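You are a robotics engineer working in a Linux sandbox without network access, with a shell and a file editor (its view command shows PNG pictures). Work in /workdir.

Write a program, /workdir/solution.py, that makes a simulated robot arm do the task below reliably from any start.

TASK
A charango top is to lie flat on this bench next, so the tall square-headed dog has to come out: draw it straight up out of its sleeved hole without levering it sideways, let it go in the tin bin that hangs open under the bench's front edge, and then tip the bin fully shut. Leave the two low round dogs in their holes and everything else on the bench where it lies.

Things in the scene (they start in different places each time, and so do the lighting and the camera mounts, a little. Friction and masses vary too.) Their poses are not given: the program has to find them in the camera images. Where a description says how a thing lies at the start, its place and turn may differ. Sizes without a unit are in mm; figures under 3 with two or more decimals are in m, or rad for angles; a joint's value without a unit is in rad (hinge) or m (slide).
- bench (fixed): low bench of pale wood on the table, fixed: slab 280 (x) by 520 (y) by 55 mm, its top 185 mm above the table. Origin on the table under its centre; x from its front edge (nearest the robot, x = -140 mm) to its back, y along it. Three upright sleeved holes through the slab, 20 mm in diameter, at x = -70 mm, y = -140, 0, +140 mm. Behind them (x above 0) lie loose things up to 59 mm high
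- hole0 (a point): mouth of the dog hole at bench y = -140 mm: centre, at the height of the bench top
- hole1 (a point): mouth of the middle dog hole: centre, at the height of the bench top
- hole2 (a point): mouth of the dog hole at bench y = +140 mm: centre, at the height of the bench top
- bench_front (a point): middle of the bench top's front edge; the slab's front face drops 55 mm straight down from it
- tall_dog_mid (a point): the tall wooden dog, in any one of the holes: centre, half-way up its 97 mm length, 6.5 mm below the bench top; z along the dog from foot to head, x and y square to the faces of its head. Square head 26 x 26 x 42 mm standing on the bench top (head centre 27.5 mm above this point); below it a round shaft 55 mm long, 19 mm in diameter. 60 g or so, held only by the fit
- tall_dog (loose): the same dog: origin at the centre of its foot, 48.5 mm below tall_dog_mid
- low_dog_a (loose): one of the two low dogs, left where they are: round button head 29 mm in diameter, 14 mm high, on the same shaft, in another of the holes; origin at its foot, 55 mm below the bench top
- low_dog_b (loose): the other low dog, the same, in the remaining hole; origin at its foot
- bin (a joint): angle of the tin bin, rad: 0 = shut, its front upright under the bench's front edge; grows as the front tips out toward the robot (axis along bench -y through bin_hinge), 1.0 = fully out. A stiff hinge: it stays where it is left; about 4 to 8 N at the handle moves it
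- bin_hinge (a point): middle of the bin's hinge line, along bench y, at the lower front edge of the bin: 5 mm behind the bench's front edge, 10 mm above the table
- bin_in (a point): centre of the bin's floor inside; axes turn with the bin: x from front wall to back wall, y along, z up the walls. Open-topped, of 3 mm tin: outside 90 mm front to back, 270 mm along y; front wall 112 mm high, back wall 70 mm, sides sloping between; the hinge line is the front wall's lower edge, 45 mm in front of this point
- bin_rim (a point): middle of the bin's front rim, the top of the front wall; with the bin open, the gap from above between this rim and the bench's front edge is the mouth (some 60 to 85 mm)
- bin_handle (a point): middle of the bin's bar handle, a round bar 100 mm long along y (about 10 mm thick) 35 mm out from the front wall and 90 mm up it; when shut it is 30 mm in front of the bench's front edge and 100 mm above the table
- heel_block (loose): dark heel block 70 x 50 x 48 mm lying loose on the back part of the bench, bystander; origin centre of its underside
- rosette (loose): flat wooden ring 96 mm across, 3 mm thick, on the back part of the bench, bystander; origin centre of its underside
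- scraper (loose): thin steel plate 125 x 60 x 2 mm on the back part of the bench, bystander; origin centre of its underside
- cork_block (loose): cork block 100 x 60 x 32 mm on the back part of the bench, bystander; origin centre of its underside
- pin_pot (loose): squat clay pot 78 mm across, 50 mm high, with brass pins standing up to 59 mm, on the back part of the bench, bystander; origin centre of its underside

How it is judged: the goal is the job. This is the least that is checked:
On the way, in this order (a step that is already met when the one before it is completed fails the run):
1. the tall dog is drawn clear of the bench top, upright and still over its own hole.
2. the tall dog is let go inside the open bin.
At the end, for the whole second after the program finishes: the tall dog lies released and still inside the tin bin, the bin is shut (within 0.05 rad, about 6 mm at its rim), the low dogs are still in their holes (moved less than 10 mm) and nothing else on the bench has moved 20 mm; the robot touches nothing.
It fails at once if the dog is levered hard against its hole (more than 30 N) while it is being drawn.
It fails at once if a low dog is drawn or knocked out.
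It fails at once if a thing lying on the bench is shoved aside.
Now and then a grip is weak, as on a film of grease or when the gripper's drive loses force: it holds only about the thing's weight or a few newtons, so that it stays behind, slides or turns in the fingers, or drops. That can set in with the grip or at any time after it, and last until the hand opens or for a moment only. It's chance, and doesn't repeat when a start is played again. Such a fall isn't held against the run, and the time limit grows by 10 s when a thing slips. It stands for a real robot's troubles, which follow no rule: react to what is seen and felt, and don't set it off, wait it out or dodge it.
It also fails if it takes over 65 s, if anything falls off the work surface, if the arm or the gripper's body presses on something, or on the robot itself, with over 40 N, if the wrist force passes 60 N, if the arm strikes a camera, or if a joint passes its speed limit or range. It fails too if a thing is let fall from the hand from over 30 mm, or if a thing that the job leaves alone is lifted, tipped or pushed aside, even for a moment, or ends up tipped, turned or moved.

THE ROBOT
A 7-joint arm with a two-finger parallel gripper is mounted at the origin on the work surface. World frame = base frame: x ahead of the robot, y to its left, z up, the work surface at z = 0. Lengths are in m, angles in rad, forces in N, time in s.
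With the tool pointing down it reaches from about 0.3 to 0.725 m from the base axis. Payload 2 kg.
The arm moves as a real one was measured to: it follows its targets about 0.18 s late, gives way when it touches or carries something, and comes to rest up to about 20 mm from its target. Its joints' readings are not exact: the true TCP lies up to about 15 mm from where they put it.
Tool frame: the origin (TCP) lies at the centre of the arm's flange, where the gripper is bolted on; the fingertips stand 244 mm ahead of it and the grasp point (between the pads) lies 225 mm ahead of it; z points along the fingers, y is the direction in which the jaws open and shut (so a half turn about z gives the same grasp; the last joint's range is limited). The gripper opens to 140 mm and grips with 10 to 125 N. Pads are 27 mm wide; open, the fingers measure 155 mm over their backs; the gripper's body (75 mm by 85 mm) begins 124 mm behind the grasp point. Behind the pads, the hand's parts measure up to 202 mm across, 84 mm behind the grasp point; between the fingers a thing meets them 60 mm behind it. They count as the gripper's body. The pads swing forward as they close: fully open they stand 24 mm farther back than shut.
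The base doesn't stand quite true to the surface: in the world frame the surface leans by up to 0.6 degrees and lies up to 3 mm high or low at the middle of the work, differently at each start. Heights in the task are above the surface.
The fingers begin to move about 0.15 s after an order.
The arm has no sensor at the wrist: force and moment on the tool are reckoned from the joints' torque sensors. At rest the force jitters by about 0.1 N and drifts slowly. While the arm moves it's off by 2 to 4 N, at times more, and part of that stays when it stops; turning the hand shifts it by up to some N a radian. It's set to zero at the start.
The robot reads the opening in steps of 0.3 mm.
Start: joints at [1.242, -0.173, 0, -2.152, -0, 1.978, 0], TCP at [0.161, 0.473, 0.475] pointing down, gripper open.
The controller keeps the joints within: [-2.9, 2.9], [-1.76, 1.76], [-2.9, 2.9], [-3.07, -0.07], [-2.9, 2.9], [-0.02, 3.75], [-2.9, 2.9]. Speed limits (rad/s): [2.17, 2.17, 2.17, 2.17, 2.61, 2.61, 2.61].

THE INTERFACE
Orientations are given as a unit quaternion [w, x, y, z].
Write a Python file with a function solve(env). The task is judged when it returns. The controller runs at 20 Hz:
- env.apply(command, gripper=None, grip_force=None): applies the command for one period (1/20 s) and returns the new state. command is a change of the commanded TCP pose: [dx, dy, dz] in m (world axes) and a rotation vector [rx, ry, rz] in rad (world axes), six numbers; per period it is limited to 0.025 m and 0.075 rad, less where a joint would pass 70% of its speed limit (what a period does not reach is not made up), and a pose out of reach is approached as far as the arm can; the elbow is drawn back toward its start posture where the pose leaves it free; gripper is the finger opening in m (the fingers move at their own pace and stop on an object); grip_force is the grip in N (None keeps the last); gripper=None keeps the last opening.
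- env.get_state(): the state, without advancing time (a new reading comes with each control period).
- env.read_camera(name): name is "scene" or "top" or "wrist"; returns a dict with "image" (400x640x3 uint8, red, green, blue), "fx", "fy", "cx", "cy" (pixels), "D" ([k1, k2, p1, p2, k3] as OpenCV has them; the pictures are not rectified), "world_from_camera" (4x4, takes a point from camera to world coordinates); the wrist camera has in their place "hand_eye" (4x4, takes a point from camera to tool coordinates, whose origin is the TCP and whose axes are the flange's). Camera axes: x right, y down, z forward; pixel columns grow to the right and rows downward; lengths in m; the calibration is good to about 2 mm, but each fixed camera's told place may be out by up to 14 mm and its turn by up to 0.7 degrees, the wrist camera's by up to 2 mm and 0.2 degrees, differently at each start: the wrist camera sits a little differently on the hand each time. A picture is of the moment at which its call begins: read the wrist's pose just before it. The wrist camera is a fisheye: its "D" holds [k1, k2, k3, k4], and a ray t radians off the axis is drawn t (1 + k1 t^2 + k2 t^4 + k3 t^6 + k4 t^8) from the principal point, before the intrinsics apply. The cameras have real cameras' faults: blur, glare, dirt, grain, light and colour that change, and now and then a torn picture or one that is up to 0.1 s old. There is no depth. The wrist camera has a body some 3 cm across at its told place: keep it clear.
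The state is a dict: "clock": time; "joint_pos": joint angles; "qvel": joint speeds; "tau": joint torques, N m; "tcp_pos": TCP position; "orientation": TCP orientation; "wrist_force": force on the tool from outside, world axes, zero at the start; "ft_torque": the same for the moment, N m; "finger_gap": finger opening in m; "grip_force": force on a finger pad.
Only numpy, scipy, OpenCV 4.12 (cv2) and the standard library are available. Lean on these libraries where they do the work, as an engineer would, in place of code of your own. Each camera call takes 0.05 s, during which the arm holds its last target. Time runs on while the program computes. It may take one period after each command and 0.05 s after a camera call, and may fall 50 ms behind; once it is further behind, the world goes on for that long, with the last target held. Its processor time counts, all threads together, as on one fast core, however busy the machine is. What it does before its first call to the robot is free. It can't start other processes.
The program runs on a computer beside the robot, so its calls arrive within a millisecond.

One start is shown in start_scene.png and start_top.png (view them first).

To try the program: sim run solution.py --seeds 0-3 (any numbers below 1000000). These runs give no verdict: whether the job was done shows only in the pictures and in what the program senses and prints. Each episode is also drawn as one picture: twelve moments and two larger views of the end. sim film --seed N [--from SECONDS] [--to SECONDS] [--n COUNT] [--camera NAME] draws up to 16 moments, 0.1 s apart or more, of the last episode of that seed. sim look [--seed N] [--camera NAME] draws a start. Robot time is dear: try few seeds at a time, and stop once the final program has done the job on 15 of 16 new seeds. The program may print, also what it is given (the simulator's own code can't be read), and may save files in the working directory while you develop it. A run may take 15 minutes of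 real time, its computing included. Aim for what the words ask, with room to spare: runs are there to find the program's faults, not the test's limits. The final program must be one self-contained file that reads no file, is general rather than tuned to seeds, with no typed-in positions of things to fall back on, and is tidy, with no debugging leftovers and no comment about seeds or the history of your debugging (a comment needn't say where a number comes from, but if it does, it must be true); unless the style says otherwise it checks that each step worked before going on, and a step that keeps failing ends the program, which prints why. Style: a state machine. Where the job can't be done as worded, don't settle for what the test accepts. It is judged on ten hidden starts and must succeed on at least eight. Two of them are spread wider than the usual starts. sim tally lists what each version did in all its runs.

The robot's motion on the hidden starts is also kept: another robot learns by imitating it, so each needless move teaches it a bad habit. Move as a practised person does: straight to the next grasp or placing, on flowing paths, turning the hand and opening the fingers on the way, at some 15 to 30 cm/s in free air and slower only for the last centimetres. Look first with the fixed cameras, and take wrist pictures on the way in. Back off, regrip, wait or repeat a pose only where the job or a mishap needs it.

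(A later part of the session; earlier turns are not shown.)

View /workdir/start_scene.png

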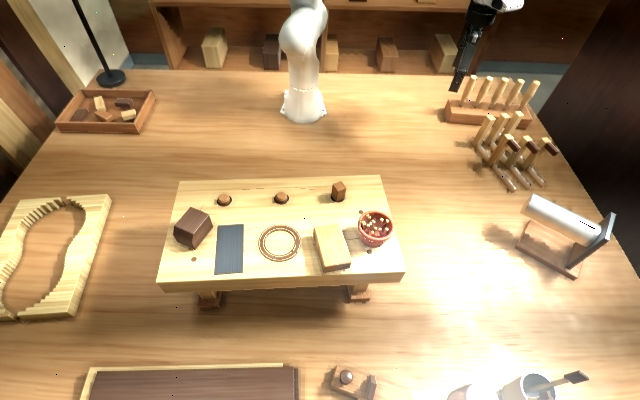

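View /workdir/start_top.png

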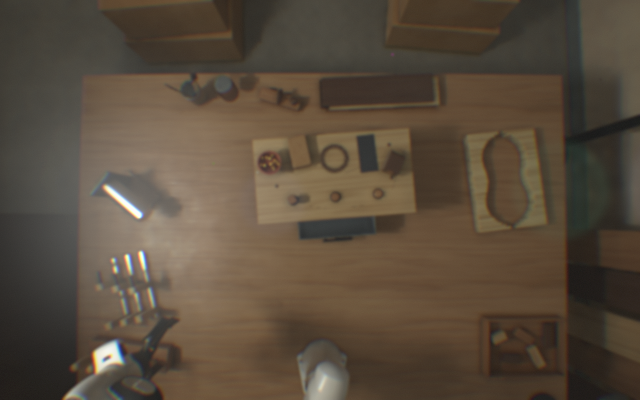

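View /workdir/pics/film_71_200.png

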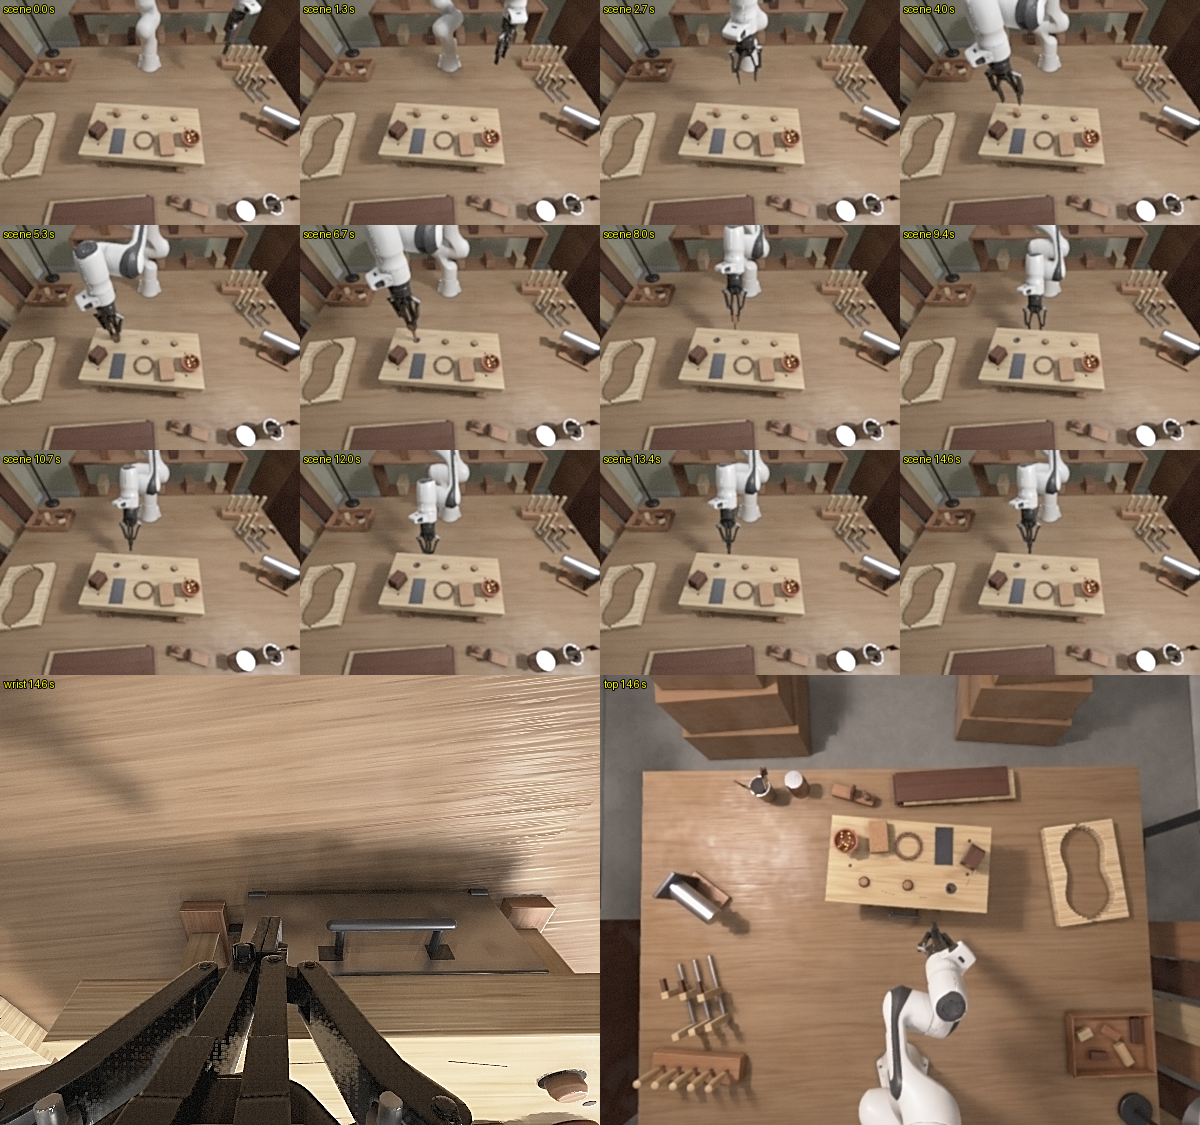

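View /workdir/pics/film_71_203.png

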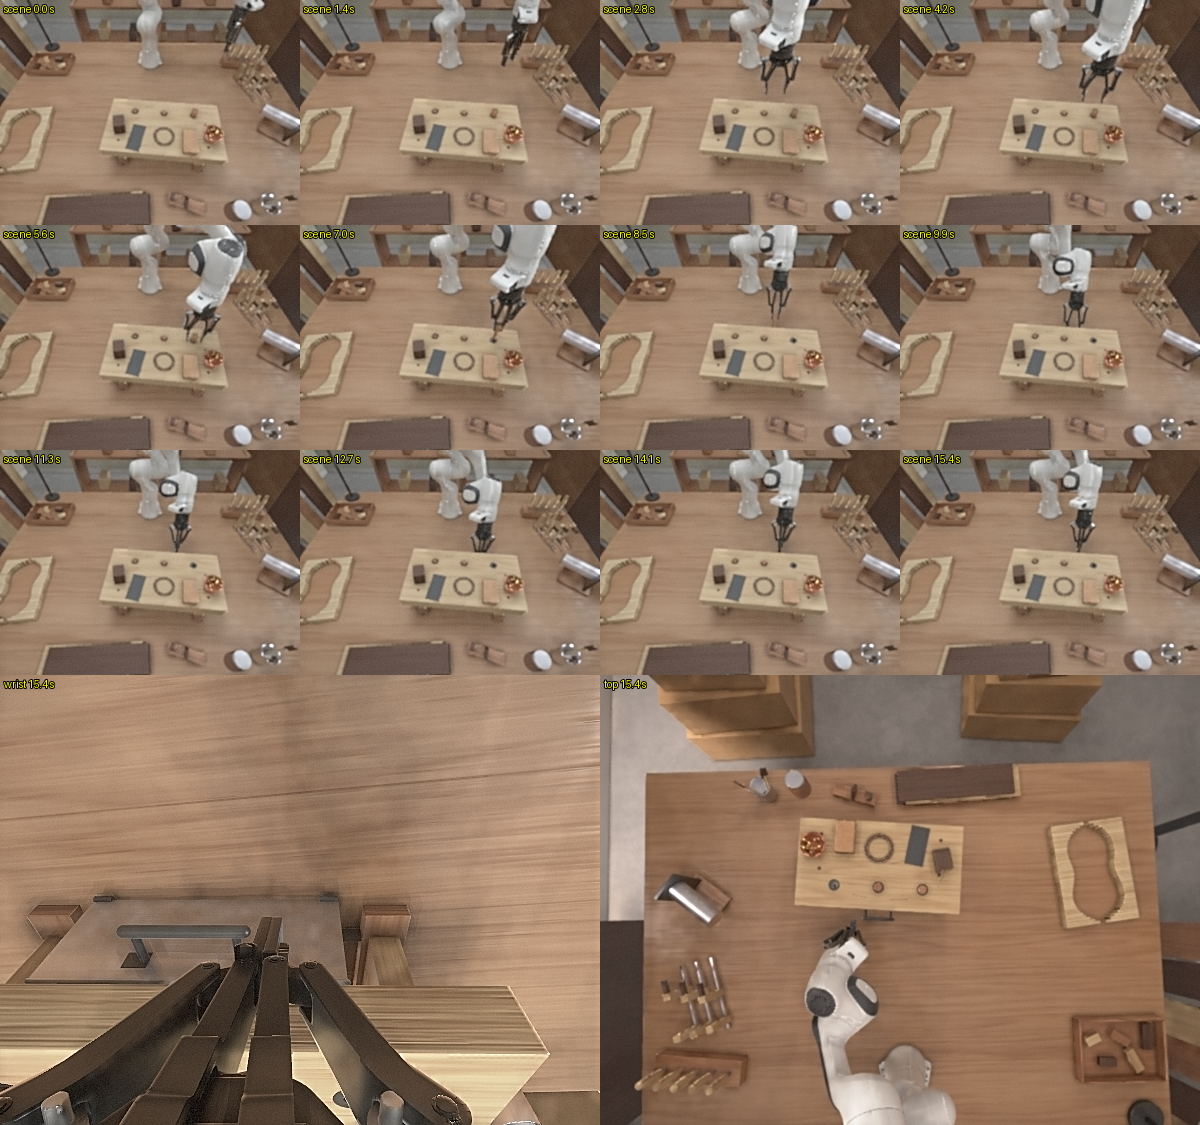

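```bash
cd /workdir && sim run solution.py --seeds 204-209
```

```text
seed 204: ran (14.4 s)
  peaks (forces smoothed over 0.04 s; joint_speed as a share of its limit): {'wrist_N': 20.7, 'joint_speed': 0.65}
  printed:
     0.00 s  survey
     2.60 s  approach
     3.70 s  grip
     4.85 s  draw
     6.05 s  carry
     8.40 s  release
     9.05 s  shut
seed 205: ran (15.0 s)
  peaks (forces smoothed over 0.04 s; joint_speed as a share of its limit): {'wrist_N': 20.28, 'joint_speed': 0.67}
  printed:
     0.00 s  survey
     2.45 s  approach
     3.65 s  grip
     4.90 s  draw
     6.15 s  carry
     8.80 s  release
     9.45 s  shut
seed 206: ran (14.7 s)
  peaks (forces smoothed over 0.04 s; joint_speed as a share of its limit): {'wrist_N': 19.51, 'joint_speed': 0.67}
  printed:
     0.00 s  survey
     2.45 s  approach
     3.80 s  grip
     4.95 s  draw
     6.20 s  carry
     8.60 s  release
     9.25 s  shut
seed 207: ran (15.25 s)
  peaks (forces smoothed over 0.04 s; joint_speed as a share of its limit): {'wrist_N': 20.51, 'joint_speed': 0.66}
  printed:
     0.00 s  survey
     2.45 s  approach
     4.15 s  grip
     5.30 s  draw
     6.55 s  carry
     9.15 s  release
     9.80 s  shut
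seed 208: ran (14.57 s, 0.07 s of it while the program computed)
  peaks (forces smoothed over 0.04 s; joint_speed as a share of its limit): {'wrist_N': 19.86, 'joint_speed': 0.63}
  printed:
     0.00 s  survey
     2.17 s  approach
     3.58 s  grip
     4.78 s  draw
     5.92 s  carry
     8.72 s  release
     9.38 s  shut
seed 209: ran (14.55 s)
  peaks (forces smoothed over 0.04 s; joint_speed as a share of its limit): {'wrist_N': 19.58, 'joint_speed': 0.66}
  printed:
     0.00 s  survey
     2.60 s  approach
     3.50 s  grip
     4.75 s  draw
     6.00 s  carry
     8.60 s  release
     9.25 s  shut
seed 204 drawn, picture: /workdir/pics/film_77_204.png
seed 205 drawn, picture: /workdir/pics/film_77_205.png
seed 206 drawn, picture: /workdir/pics/film_77_206.png
seed 207 drawn, picture: /workdir/pics/film_77_207.png
seed 208 drawn, picture: /workdir/pics/film_77_208.png
seed 209 drawn, picture: /workdir/pics/film_77_209.png
6 run
```

```bash
cd /workdir && sim run solution.py --seeds 210-215; python3 - <<'E'
import cv2,glob,numpy as np
for k,seeds in enumerate((range(200,208),range(208,216))):
    ims=[]
    for s in seeds:
        im=cv2.imread(sorted(glob.glob(f'pics/film_*_{s}.png'))[-1])
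        e=np.hstack([im[675:,:600], cv2.resize(im[790:990,740:1060],(720,450))])
        e=cv2.resize(e,(880,300)); cv2.putText(e,str(s),(10,40),0,1,(0,255,0),2); ims.append(e)
    cv2.imwrite(f'pics/ends{k}.png',np.vstack([np.hstack(ims[i:i+2]) for i in range(0,8,2)]))
E
```

```text
seed 210: ran (13.85 s)
  peaks (forces smoothed over 0.04 s; joint_speed as a share of its limit): {'wrist_N': 20.22, 'joint_speed': 0.65}
  printed:
     0.00 s  survey
     2.15 s  approach
     3.05 s  grip
     4.25 s  draw
     5.55 s  carry
     8.05 s  release
     8.70 s  shut
seed 211: ran (14.65 s)
  peaks (forces smoothed over 0.04 s; joint_speed as a share of its limit): {'wrist_N': 22.17, 'joint_speed': 0.65}
  printed:
     0.00 s  survey
     2.60 s  approach
     3.70 s  grip
     4.85 s  draw
     6.05 s  carry
     8.40 s  release
     9.05 s  shut
seed 212: ran (14.55 s, 0.05 s of it while the program computed)
  peaks (forces smoothed over 0.04 s; joint_speed as a share of its limit): {'wrist_N': 21.89, 'joint_speed': 0.62}
  printed:
     0.00 s  survey
     2.90 s  approach
     3.80 s  grip
     5.00 s  draw
     6.25 s  carry
     8.80 s  release
     9.45 s  shut
seed 213: ran (14.45 s, 0.05 s of it while the program computed)
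  peaks (forces smoothed over 0.04 s; joint_speed as a share of its limit): {'wrist_N': 20.1, 'joint_speed': 0.63}
  printed:
     0.00 s  survey
     2.10 s  approach
     3.40 s  grip
     4.60 s  draw
     5.85 s  carry
     8.60 s  release
     9.25 s  shut
seed 214: ran (14.4 s)
  peaks (forces smoothed over 0.04 s; joint_speed as a share of its limit): {'wrist_N': 20.37, 'joint_speed': 0.55}
  printed:
     0.00 s  survey
     2.30 s  approach
     3.70 s  grip
     4.95 s  draw
     6.25 s  carry
     8.70 s  release
     9.35 s  shut
seed 215: ran (19.46 s, 0.96 s of it while the program computed)
  peaks (forces smoothed over 0.04 s; joint_speed as a share of its limit): {'wrist_N': 20.86, 'joint_speed': 0.59}
  printed:
     0.00 s  survey
     2.35 s  approach
     3.45 s  grip
     4.60 s  draw
     5.65 s  search
     6.45 s  approach
     8.96 s  grip
    10.06 s  draw
    11.36 s  carry
    13.91 s  release
    14.56 s  shut
seed 210 drawn, picture: /workdir/pics/film_83_210.png
seed 211 drawn, picture: /workdir/pics/film_83_211.png
seed 212 drawn, picture: /workdir/pics/film_83_212.png
seed 213 drawn, picture: /workdir/pics/film_83_213.png
seed 214 drawn, picture: /workdir/pics/film_83_214.png
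seed 215 drawn, picture: /workdir/pics/film_83_215.png
6 run
```

View /workdir/pics/ends0.png

View /workdir/pics/ends1.png

```bash
cd /workdir && sim film --seed 215 --from 4.6 --to 7.6 --n 16 --camera wrist; sim tally
```

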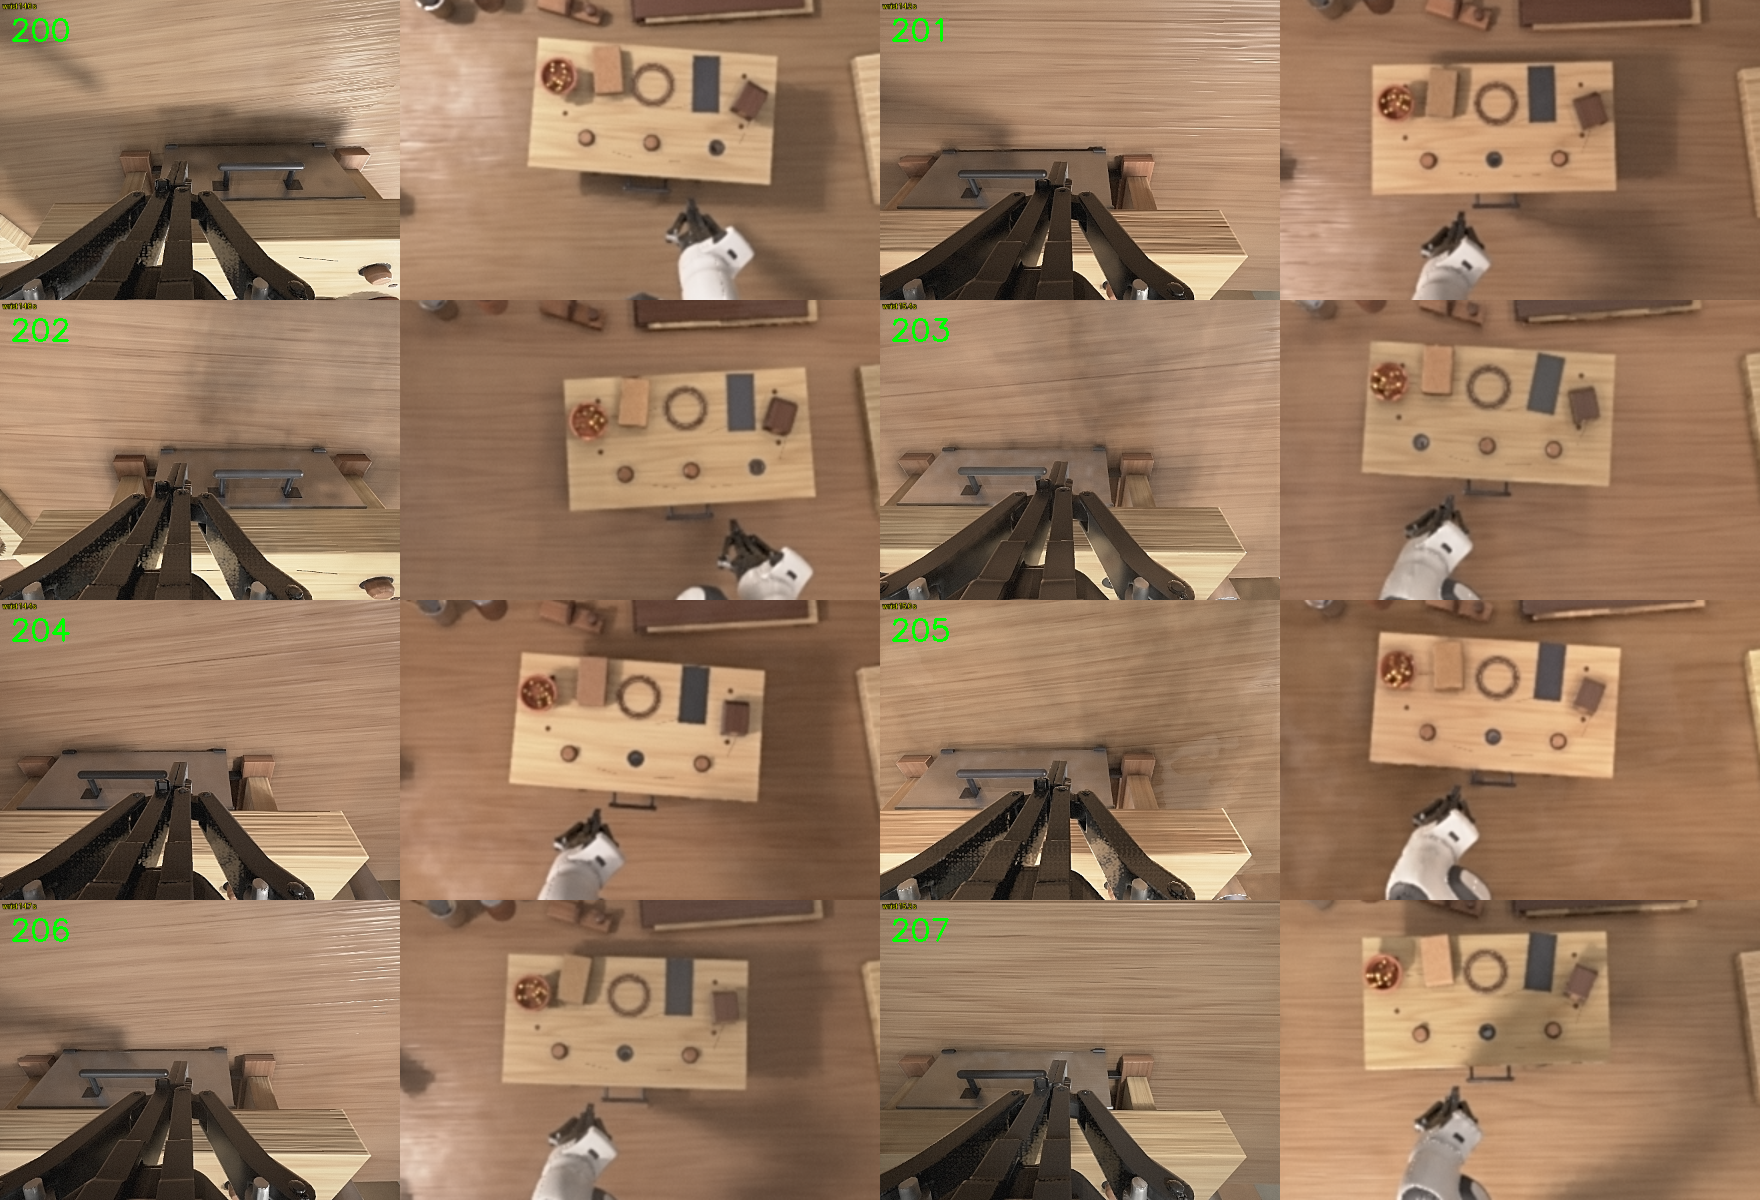

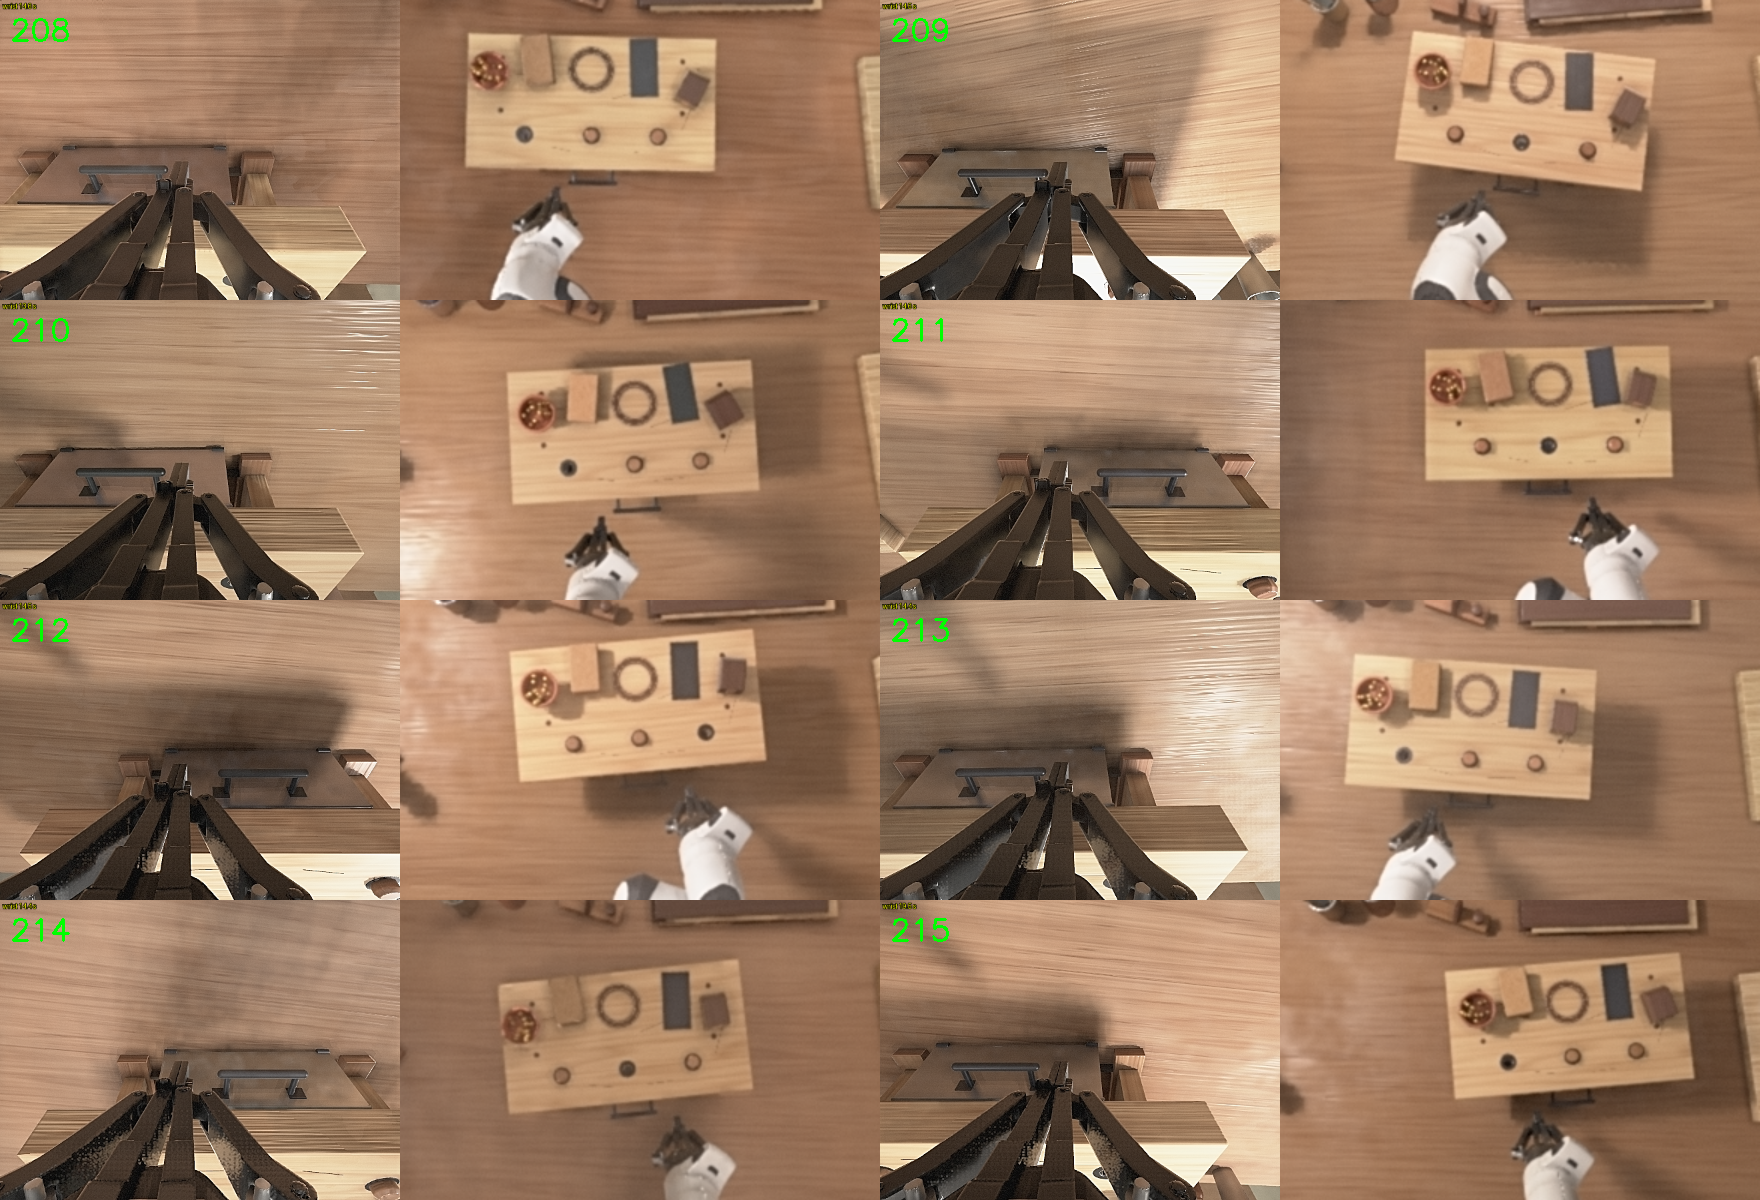

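```text
picture: /workdir/pics/part_0_215.png
version 1, cap.py: 8 runs, on seeds 0-7; peak wrist force 0 N, highest fall 0 mm, largest shift of a thing to be left alone 0 mm
version 2, exp1.py: 4 runs, on seeds 0-3; peak wrist force 2 N, highest fall 0 mm, largest shift of a thing to be left alone 0 mm
version 3, dev.py: 2 runs, on seeds 0-1; peak wrist force 58 N, highest fall 2 mm, largest shift of a thing to be left alone 0 mm
version 4, dev.py: 4 runs, on seeds 0-3; peak wrist force 20 N, highest fall 8 mm, largest shift of a thing to be left alone 0 mm
version 5, devi.py: 4 runs, on seeds 0-3; peak wrist force 21 N, highest fall 109 mm, largest shift of a thing to be left alone 207 mm
version 6, devi.py: 4 runs, on seeds 0-3; peak wrist force 20 N, highest fall 369 mm, largest shift of a thing to be left alone 0 mm
version 7, cap.py: 24 runs, on seeds 100-123; peak wrist force 0 N, highest fall 0 mm, largest shift of a thing to be left alone 0 mm
version 8, dev.py: 3 runs, on seeds 114,118,123; peak wrist force 18 N, highest fall 35 mm, largest shift of a thing to be left alone 0 mm
version 9, devi.py: 1 runs, on seeds 104; peak wrist force 21 N, highest fall 2 mm, largest shift of a thing to be left alone 0 mm
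version 10, dev.py: 9 runs, on seeds 4-11,118; peak wrist force 22 N, highest fall 4 mm, largest shift of a thing to be left alone 0 mm
version 11, devi.py: 4 runs, on seeds 8-11; peak wrist force 22 N, highest fall 38 mm, largest shift of a thing to be left alone 0 mm
version 12, solution.py as it stands: 16 runs, on seeds 200-215; peak wrist force 22 N, highest fall 13 mm, largest shift of a thing to be left alone 0 mm
```

View /workdir/pics/part_0_215.png

```bash
cd /workdir && ls -lt --time-style=full-iso d old | head -60; ls -lt --time-style=full-iso pics | grep -E '_(114|118|123)\.png'; cat show.py; grep -l -E 'seed (114|123)' /tmp/bash_jobs.*/*/stdout 2>/dev/null
```

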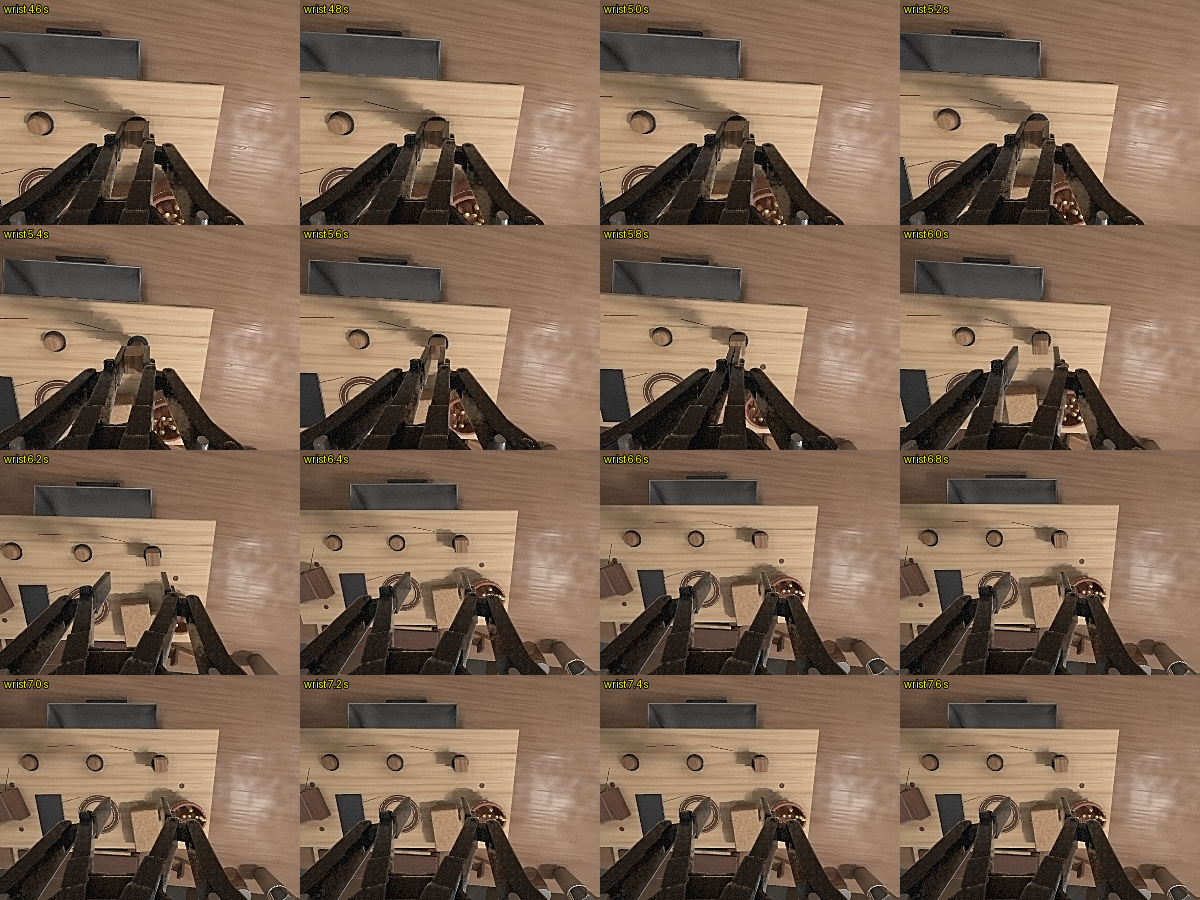

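```text
d:
total 229444
-rw-r--r-- 1 agent agent 17256764 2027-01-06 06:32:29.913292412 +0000 r_73048.pkl
-rw-r--r-- 1 agent agent 27213495 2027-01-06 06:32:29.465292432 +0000 r_38632.pkl
-rw-r--r-- 1 agent agent 14239703 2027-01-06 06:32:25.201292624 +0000 r_59966.pkl
-rw-r--r-- 1 agent agent 21779830 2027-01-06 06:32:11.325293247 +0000 r_59730.pkl
-rw-r--r-- 1 agent agent  1536874 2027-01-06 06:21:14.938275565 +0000 c_26308.pkl
-rw-r--r-- 1 agent agent  1536874 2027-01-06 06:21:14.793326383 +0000 c_369.pkl
-rw-r--r-- 1 agent agent  1536874 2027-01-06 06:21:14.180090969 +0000 c_47301.pkl
-rw-r--r-- 1 agent agent  1536874 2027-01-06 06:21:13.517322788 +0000 c_69817.pkl
-rw-r--r-- 1 agent agent  1536874 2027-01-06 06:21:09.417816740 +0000 c_13533.pkl
-rw-r--r-- 1 agent agent  1536874 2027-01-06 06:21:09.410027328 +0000 c_48937.pkl
-rw-r--r-- 1 agent agent  1536874 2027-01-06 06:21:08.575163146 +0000 c_51335.pkl
-rw-r--r-- 1 agent agent  1536874 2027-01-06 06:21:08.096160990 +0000 c_74059.pkl
-rw-r--r-- 1 agent agent  1536874 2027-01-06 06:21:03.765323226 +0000 c_88818.pkl
-rw-r--r-- 1 agent agent  1536874 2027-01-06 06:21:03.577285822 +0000 c_32763.pkl
-rw-r--r-- 1 agent agent  1536874 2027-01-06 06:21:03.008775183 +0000 c_72383.pkl
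-rw-r--r-- 1 agent agent  1536874 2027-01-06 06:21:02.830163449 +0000 c_1400.pkl
-rw-r--r-- 1 agent agent  1536874 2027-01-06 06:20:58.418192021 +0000 c_94712.pkl
-rw-r--r-- 1 agent agent  1536874 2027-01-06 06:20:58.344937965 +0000 c_15278.pkl
-rw-r--r-- 1 agent agent  1536874 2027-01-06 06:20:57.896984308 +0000 c_48095.pkl
-rw-r--r-- 1 agent agent  1536874 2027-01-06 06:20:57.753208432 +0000 c_7099.pkl
-rw-r--r-- 1 agent agent  1536874 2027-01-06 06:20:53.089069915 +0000 c_45247.pkl
-rw-r--r-- 1 agent agent  1536874 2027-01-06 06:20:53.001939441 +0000 c_72649.pkl
-rw-r--r-- 1 agent agent  1536874 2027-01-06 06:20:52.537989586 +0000 c_49923.pkl
-rw-r--r-- 1 agent agent  1536874 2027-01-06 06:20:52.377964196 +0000 c_69063.pkl
-rw-r--r-- 1 agent agent  1536874 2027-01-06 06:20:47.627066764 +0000 c_18234.pkl
-rw-r--r-- 1 agent agent  1536874 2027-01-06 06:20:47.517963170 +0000 c_83489.pkl
-rw-r--r-- 1 agent agent  1536874 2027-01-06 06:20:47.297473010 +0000 c_41439.pkl
-rw-r--r-- 1 agent agent  1536874 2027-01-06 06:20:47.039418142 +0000 c_20384.pkl
-rw-r--r-- 1 agent agent 24756389 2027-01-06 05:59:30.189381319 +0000 e_197286.pkl
-rw-r--r-- 1 agent agent 24756389 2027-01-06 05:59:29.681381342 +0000 e_264541.pkl
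-rw-r--r-- 1 agent agent 24756382 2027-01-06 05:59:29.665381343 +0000 e_249385.pkl
-rw-r--r-- 1 agent agent 24756389 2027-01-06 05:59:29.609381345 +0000 e_179051.pkl
-rw-r--r-- 1 agent agent  2305841 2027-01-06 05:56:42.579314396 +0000 s_7.pkl
-rw-r--r-- 1 agent agent  2305841 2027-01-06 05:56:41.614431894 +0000 s_6.pkl
-rw-r--r-- 1 agent agent  2305841 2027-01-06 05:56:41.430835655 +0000 s_5.pkl
-rw-r--r-- 1 agent agent  2305841 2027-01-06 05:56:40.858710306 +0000 s_4.pkl
-rw-r--r-- 1 agent agent  2305841 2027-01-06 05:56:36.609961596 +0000 s_3.pkl
-rw-r--r-- 1 agent agent  2305841 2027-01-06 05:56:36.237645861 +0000 s_2.pkl
-rw-r--r-- 1 agent agent  2305841 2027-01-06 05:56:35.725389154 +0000 s_1.pkl
-rw-r--r-- 1 agent agent  2305841 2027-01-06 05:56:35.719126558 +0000 s_0.pkl

old:
total 189372
-rw-r--r-- 1 agent agent 10943881 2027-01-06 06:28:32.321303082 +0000 r_73048.pkl
-rw-r--r-- 1 agent agent 13290808 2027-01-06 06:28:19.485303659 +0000 r_24726.pkl
-rw-r--r-- 1 agent agent 11717074 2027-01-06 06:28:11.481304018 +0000 r_38632.pkl
-rw-r--r-- 1 agent agent 11715104 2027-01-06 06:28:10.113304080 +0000 r_59730.pkl
-rw-r--r-- 1 agent agent  9401172 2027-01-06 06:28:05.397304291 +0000 r_59966.pkl
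-rw-r--r-- 1 agent agent 11708798 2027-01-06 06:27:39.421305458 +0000 r_99300.pkl
-rw-r--r-- 1 agent agent 10943903 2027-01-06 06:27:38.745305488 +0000 r_58403.pkl
-rw-r--r-- 1 agent agent 10941161 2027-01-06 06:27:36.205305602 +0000 r_44209.pkl
-rw-r--r-- 1 agent agent 15606081 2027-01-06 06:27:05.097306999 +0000 r_13533.pkl
-rw-r--r-- 1 agent agent 10955029 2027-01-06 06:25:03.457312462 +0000 r_32763.pkl
-rw-r--r-- 1 agent agent 14798552 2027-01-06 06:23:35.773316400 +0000 r_69063.pkl
-rw-r--r-- 1 agent agent 10178529 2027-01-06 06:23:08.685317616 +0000 r_26308.pkl
-rw-r--r-- 1 agent agent 14968990 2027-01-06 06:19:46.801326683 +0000 r_17485.pkl
-rw-r--r-- 1 agent agent 17915386 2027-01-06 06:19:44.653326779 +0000 r_62262.pkl
-rw-r--r-- 1 agent agent  9402553 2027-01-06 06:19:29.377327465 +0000 r_32673.pkl
-rw-r--r-- 1 agent agent 1863991 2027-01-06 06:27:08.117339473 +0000 film_55_118.png
-rw-r--r-- 1 agent agent 1875931 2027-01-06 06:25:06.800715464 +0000 film_54_114.png
-rw-r--r-- 1 agent agent 1670968 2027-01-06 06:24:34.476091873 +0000 film_53_118.png
-rw-r--r-- 1 agent agent 1864806 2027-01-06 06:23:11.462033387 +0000 film_51_123.png
import sys,pickle
from solution import *
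np.set_printoptions(precision=1,suppress=True,linewidth=220)
d=pickle.load(open('d/r_%s.pkl'%sys.argv[1],'rb')); a,b,n=float(sys.argv[2]),float(sys.argv[3]),int(sys.argv[4])
for s,ref,trim,bench in d['log'][::n]:
    if not a<=s['clock']<=b: continue
    t,r=tool_pose(s); p=pose_vector(t+r.apply(GRASP_Z*Z),r)
    print('%.2f'%s['clock'],to_bench(bench,p[:3])*1000,'e',(p-ref)[:3]*1000,np.degrees((p-ref)[3:]/TURN_ARM),'trim',trim[:3]*1000,'F',s['wrist_force'],'M',s['ft_torque'],'g %.1f %.0f q4 %.2f'%(s['finger_gap']*1000,s['grip_force'],s['joint_pos'][3]))
```

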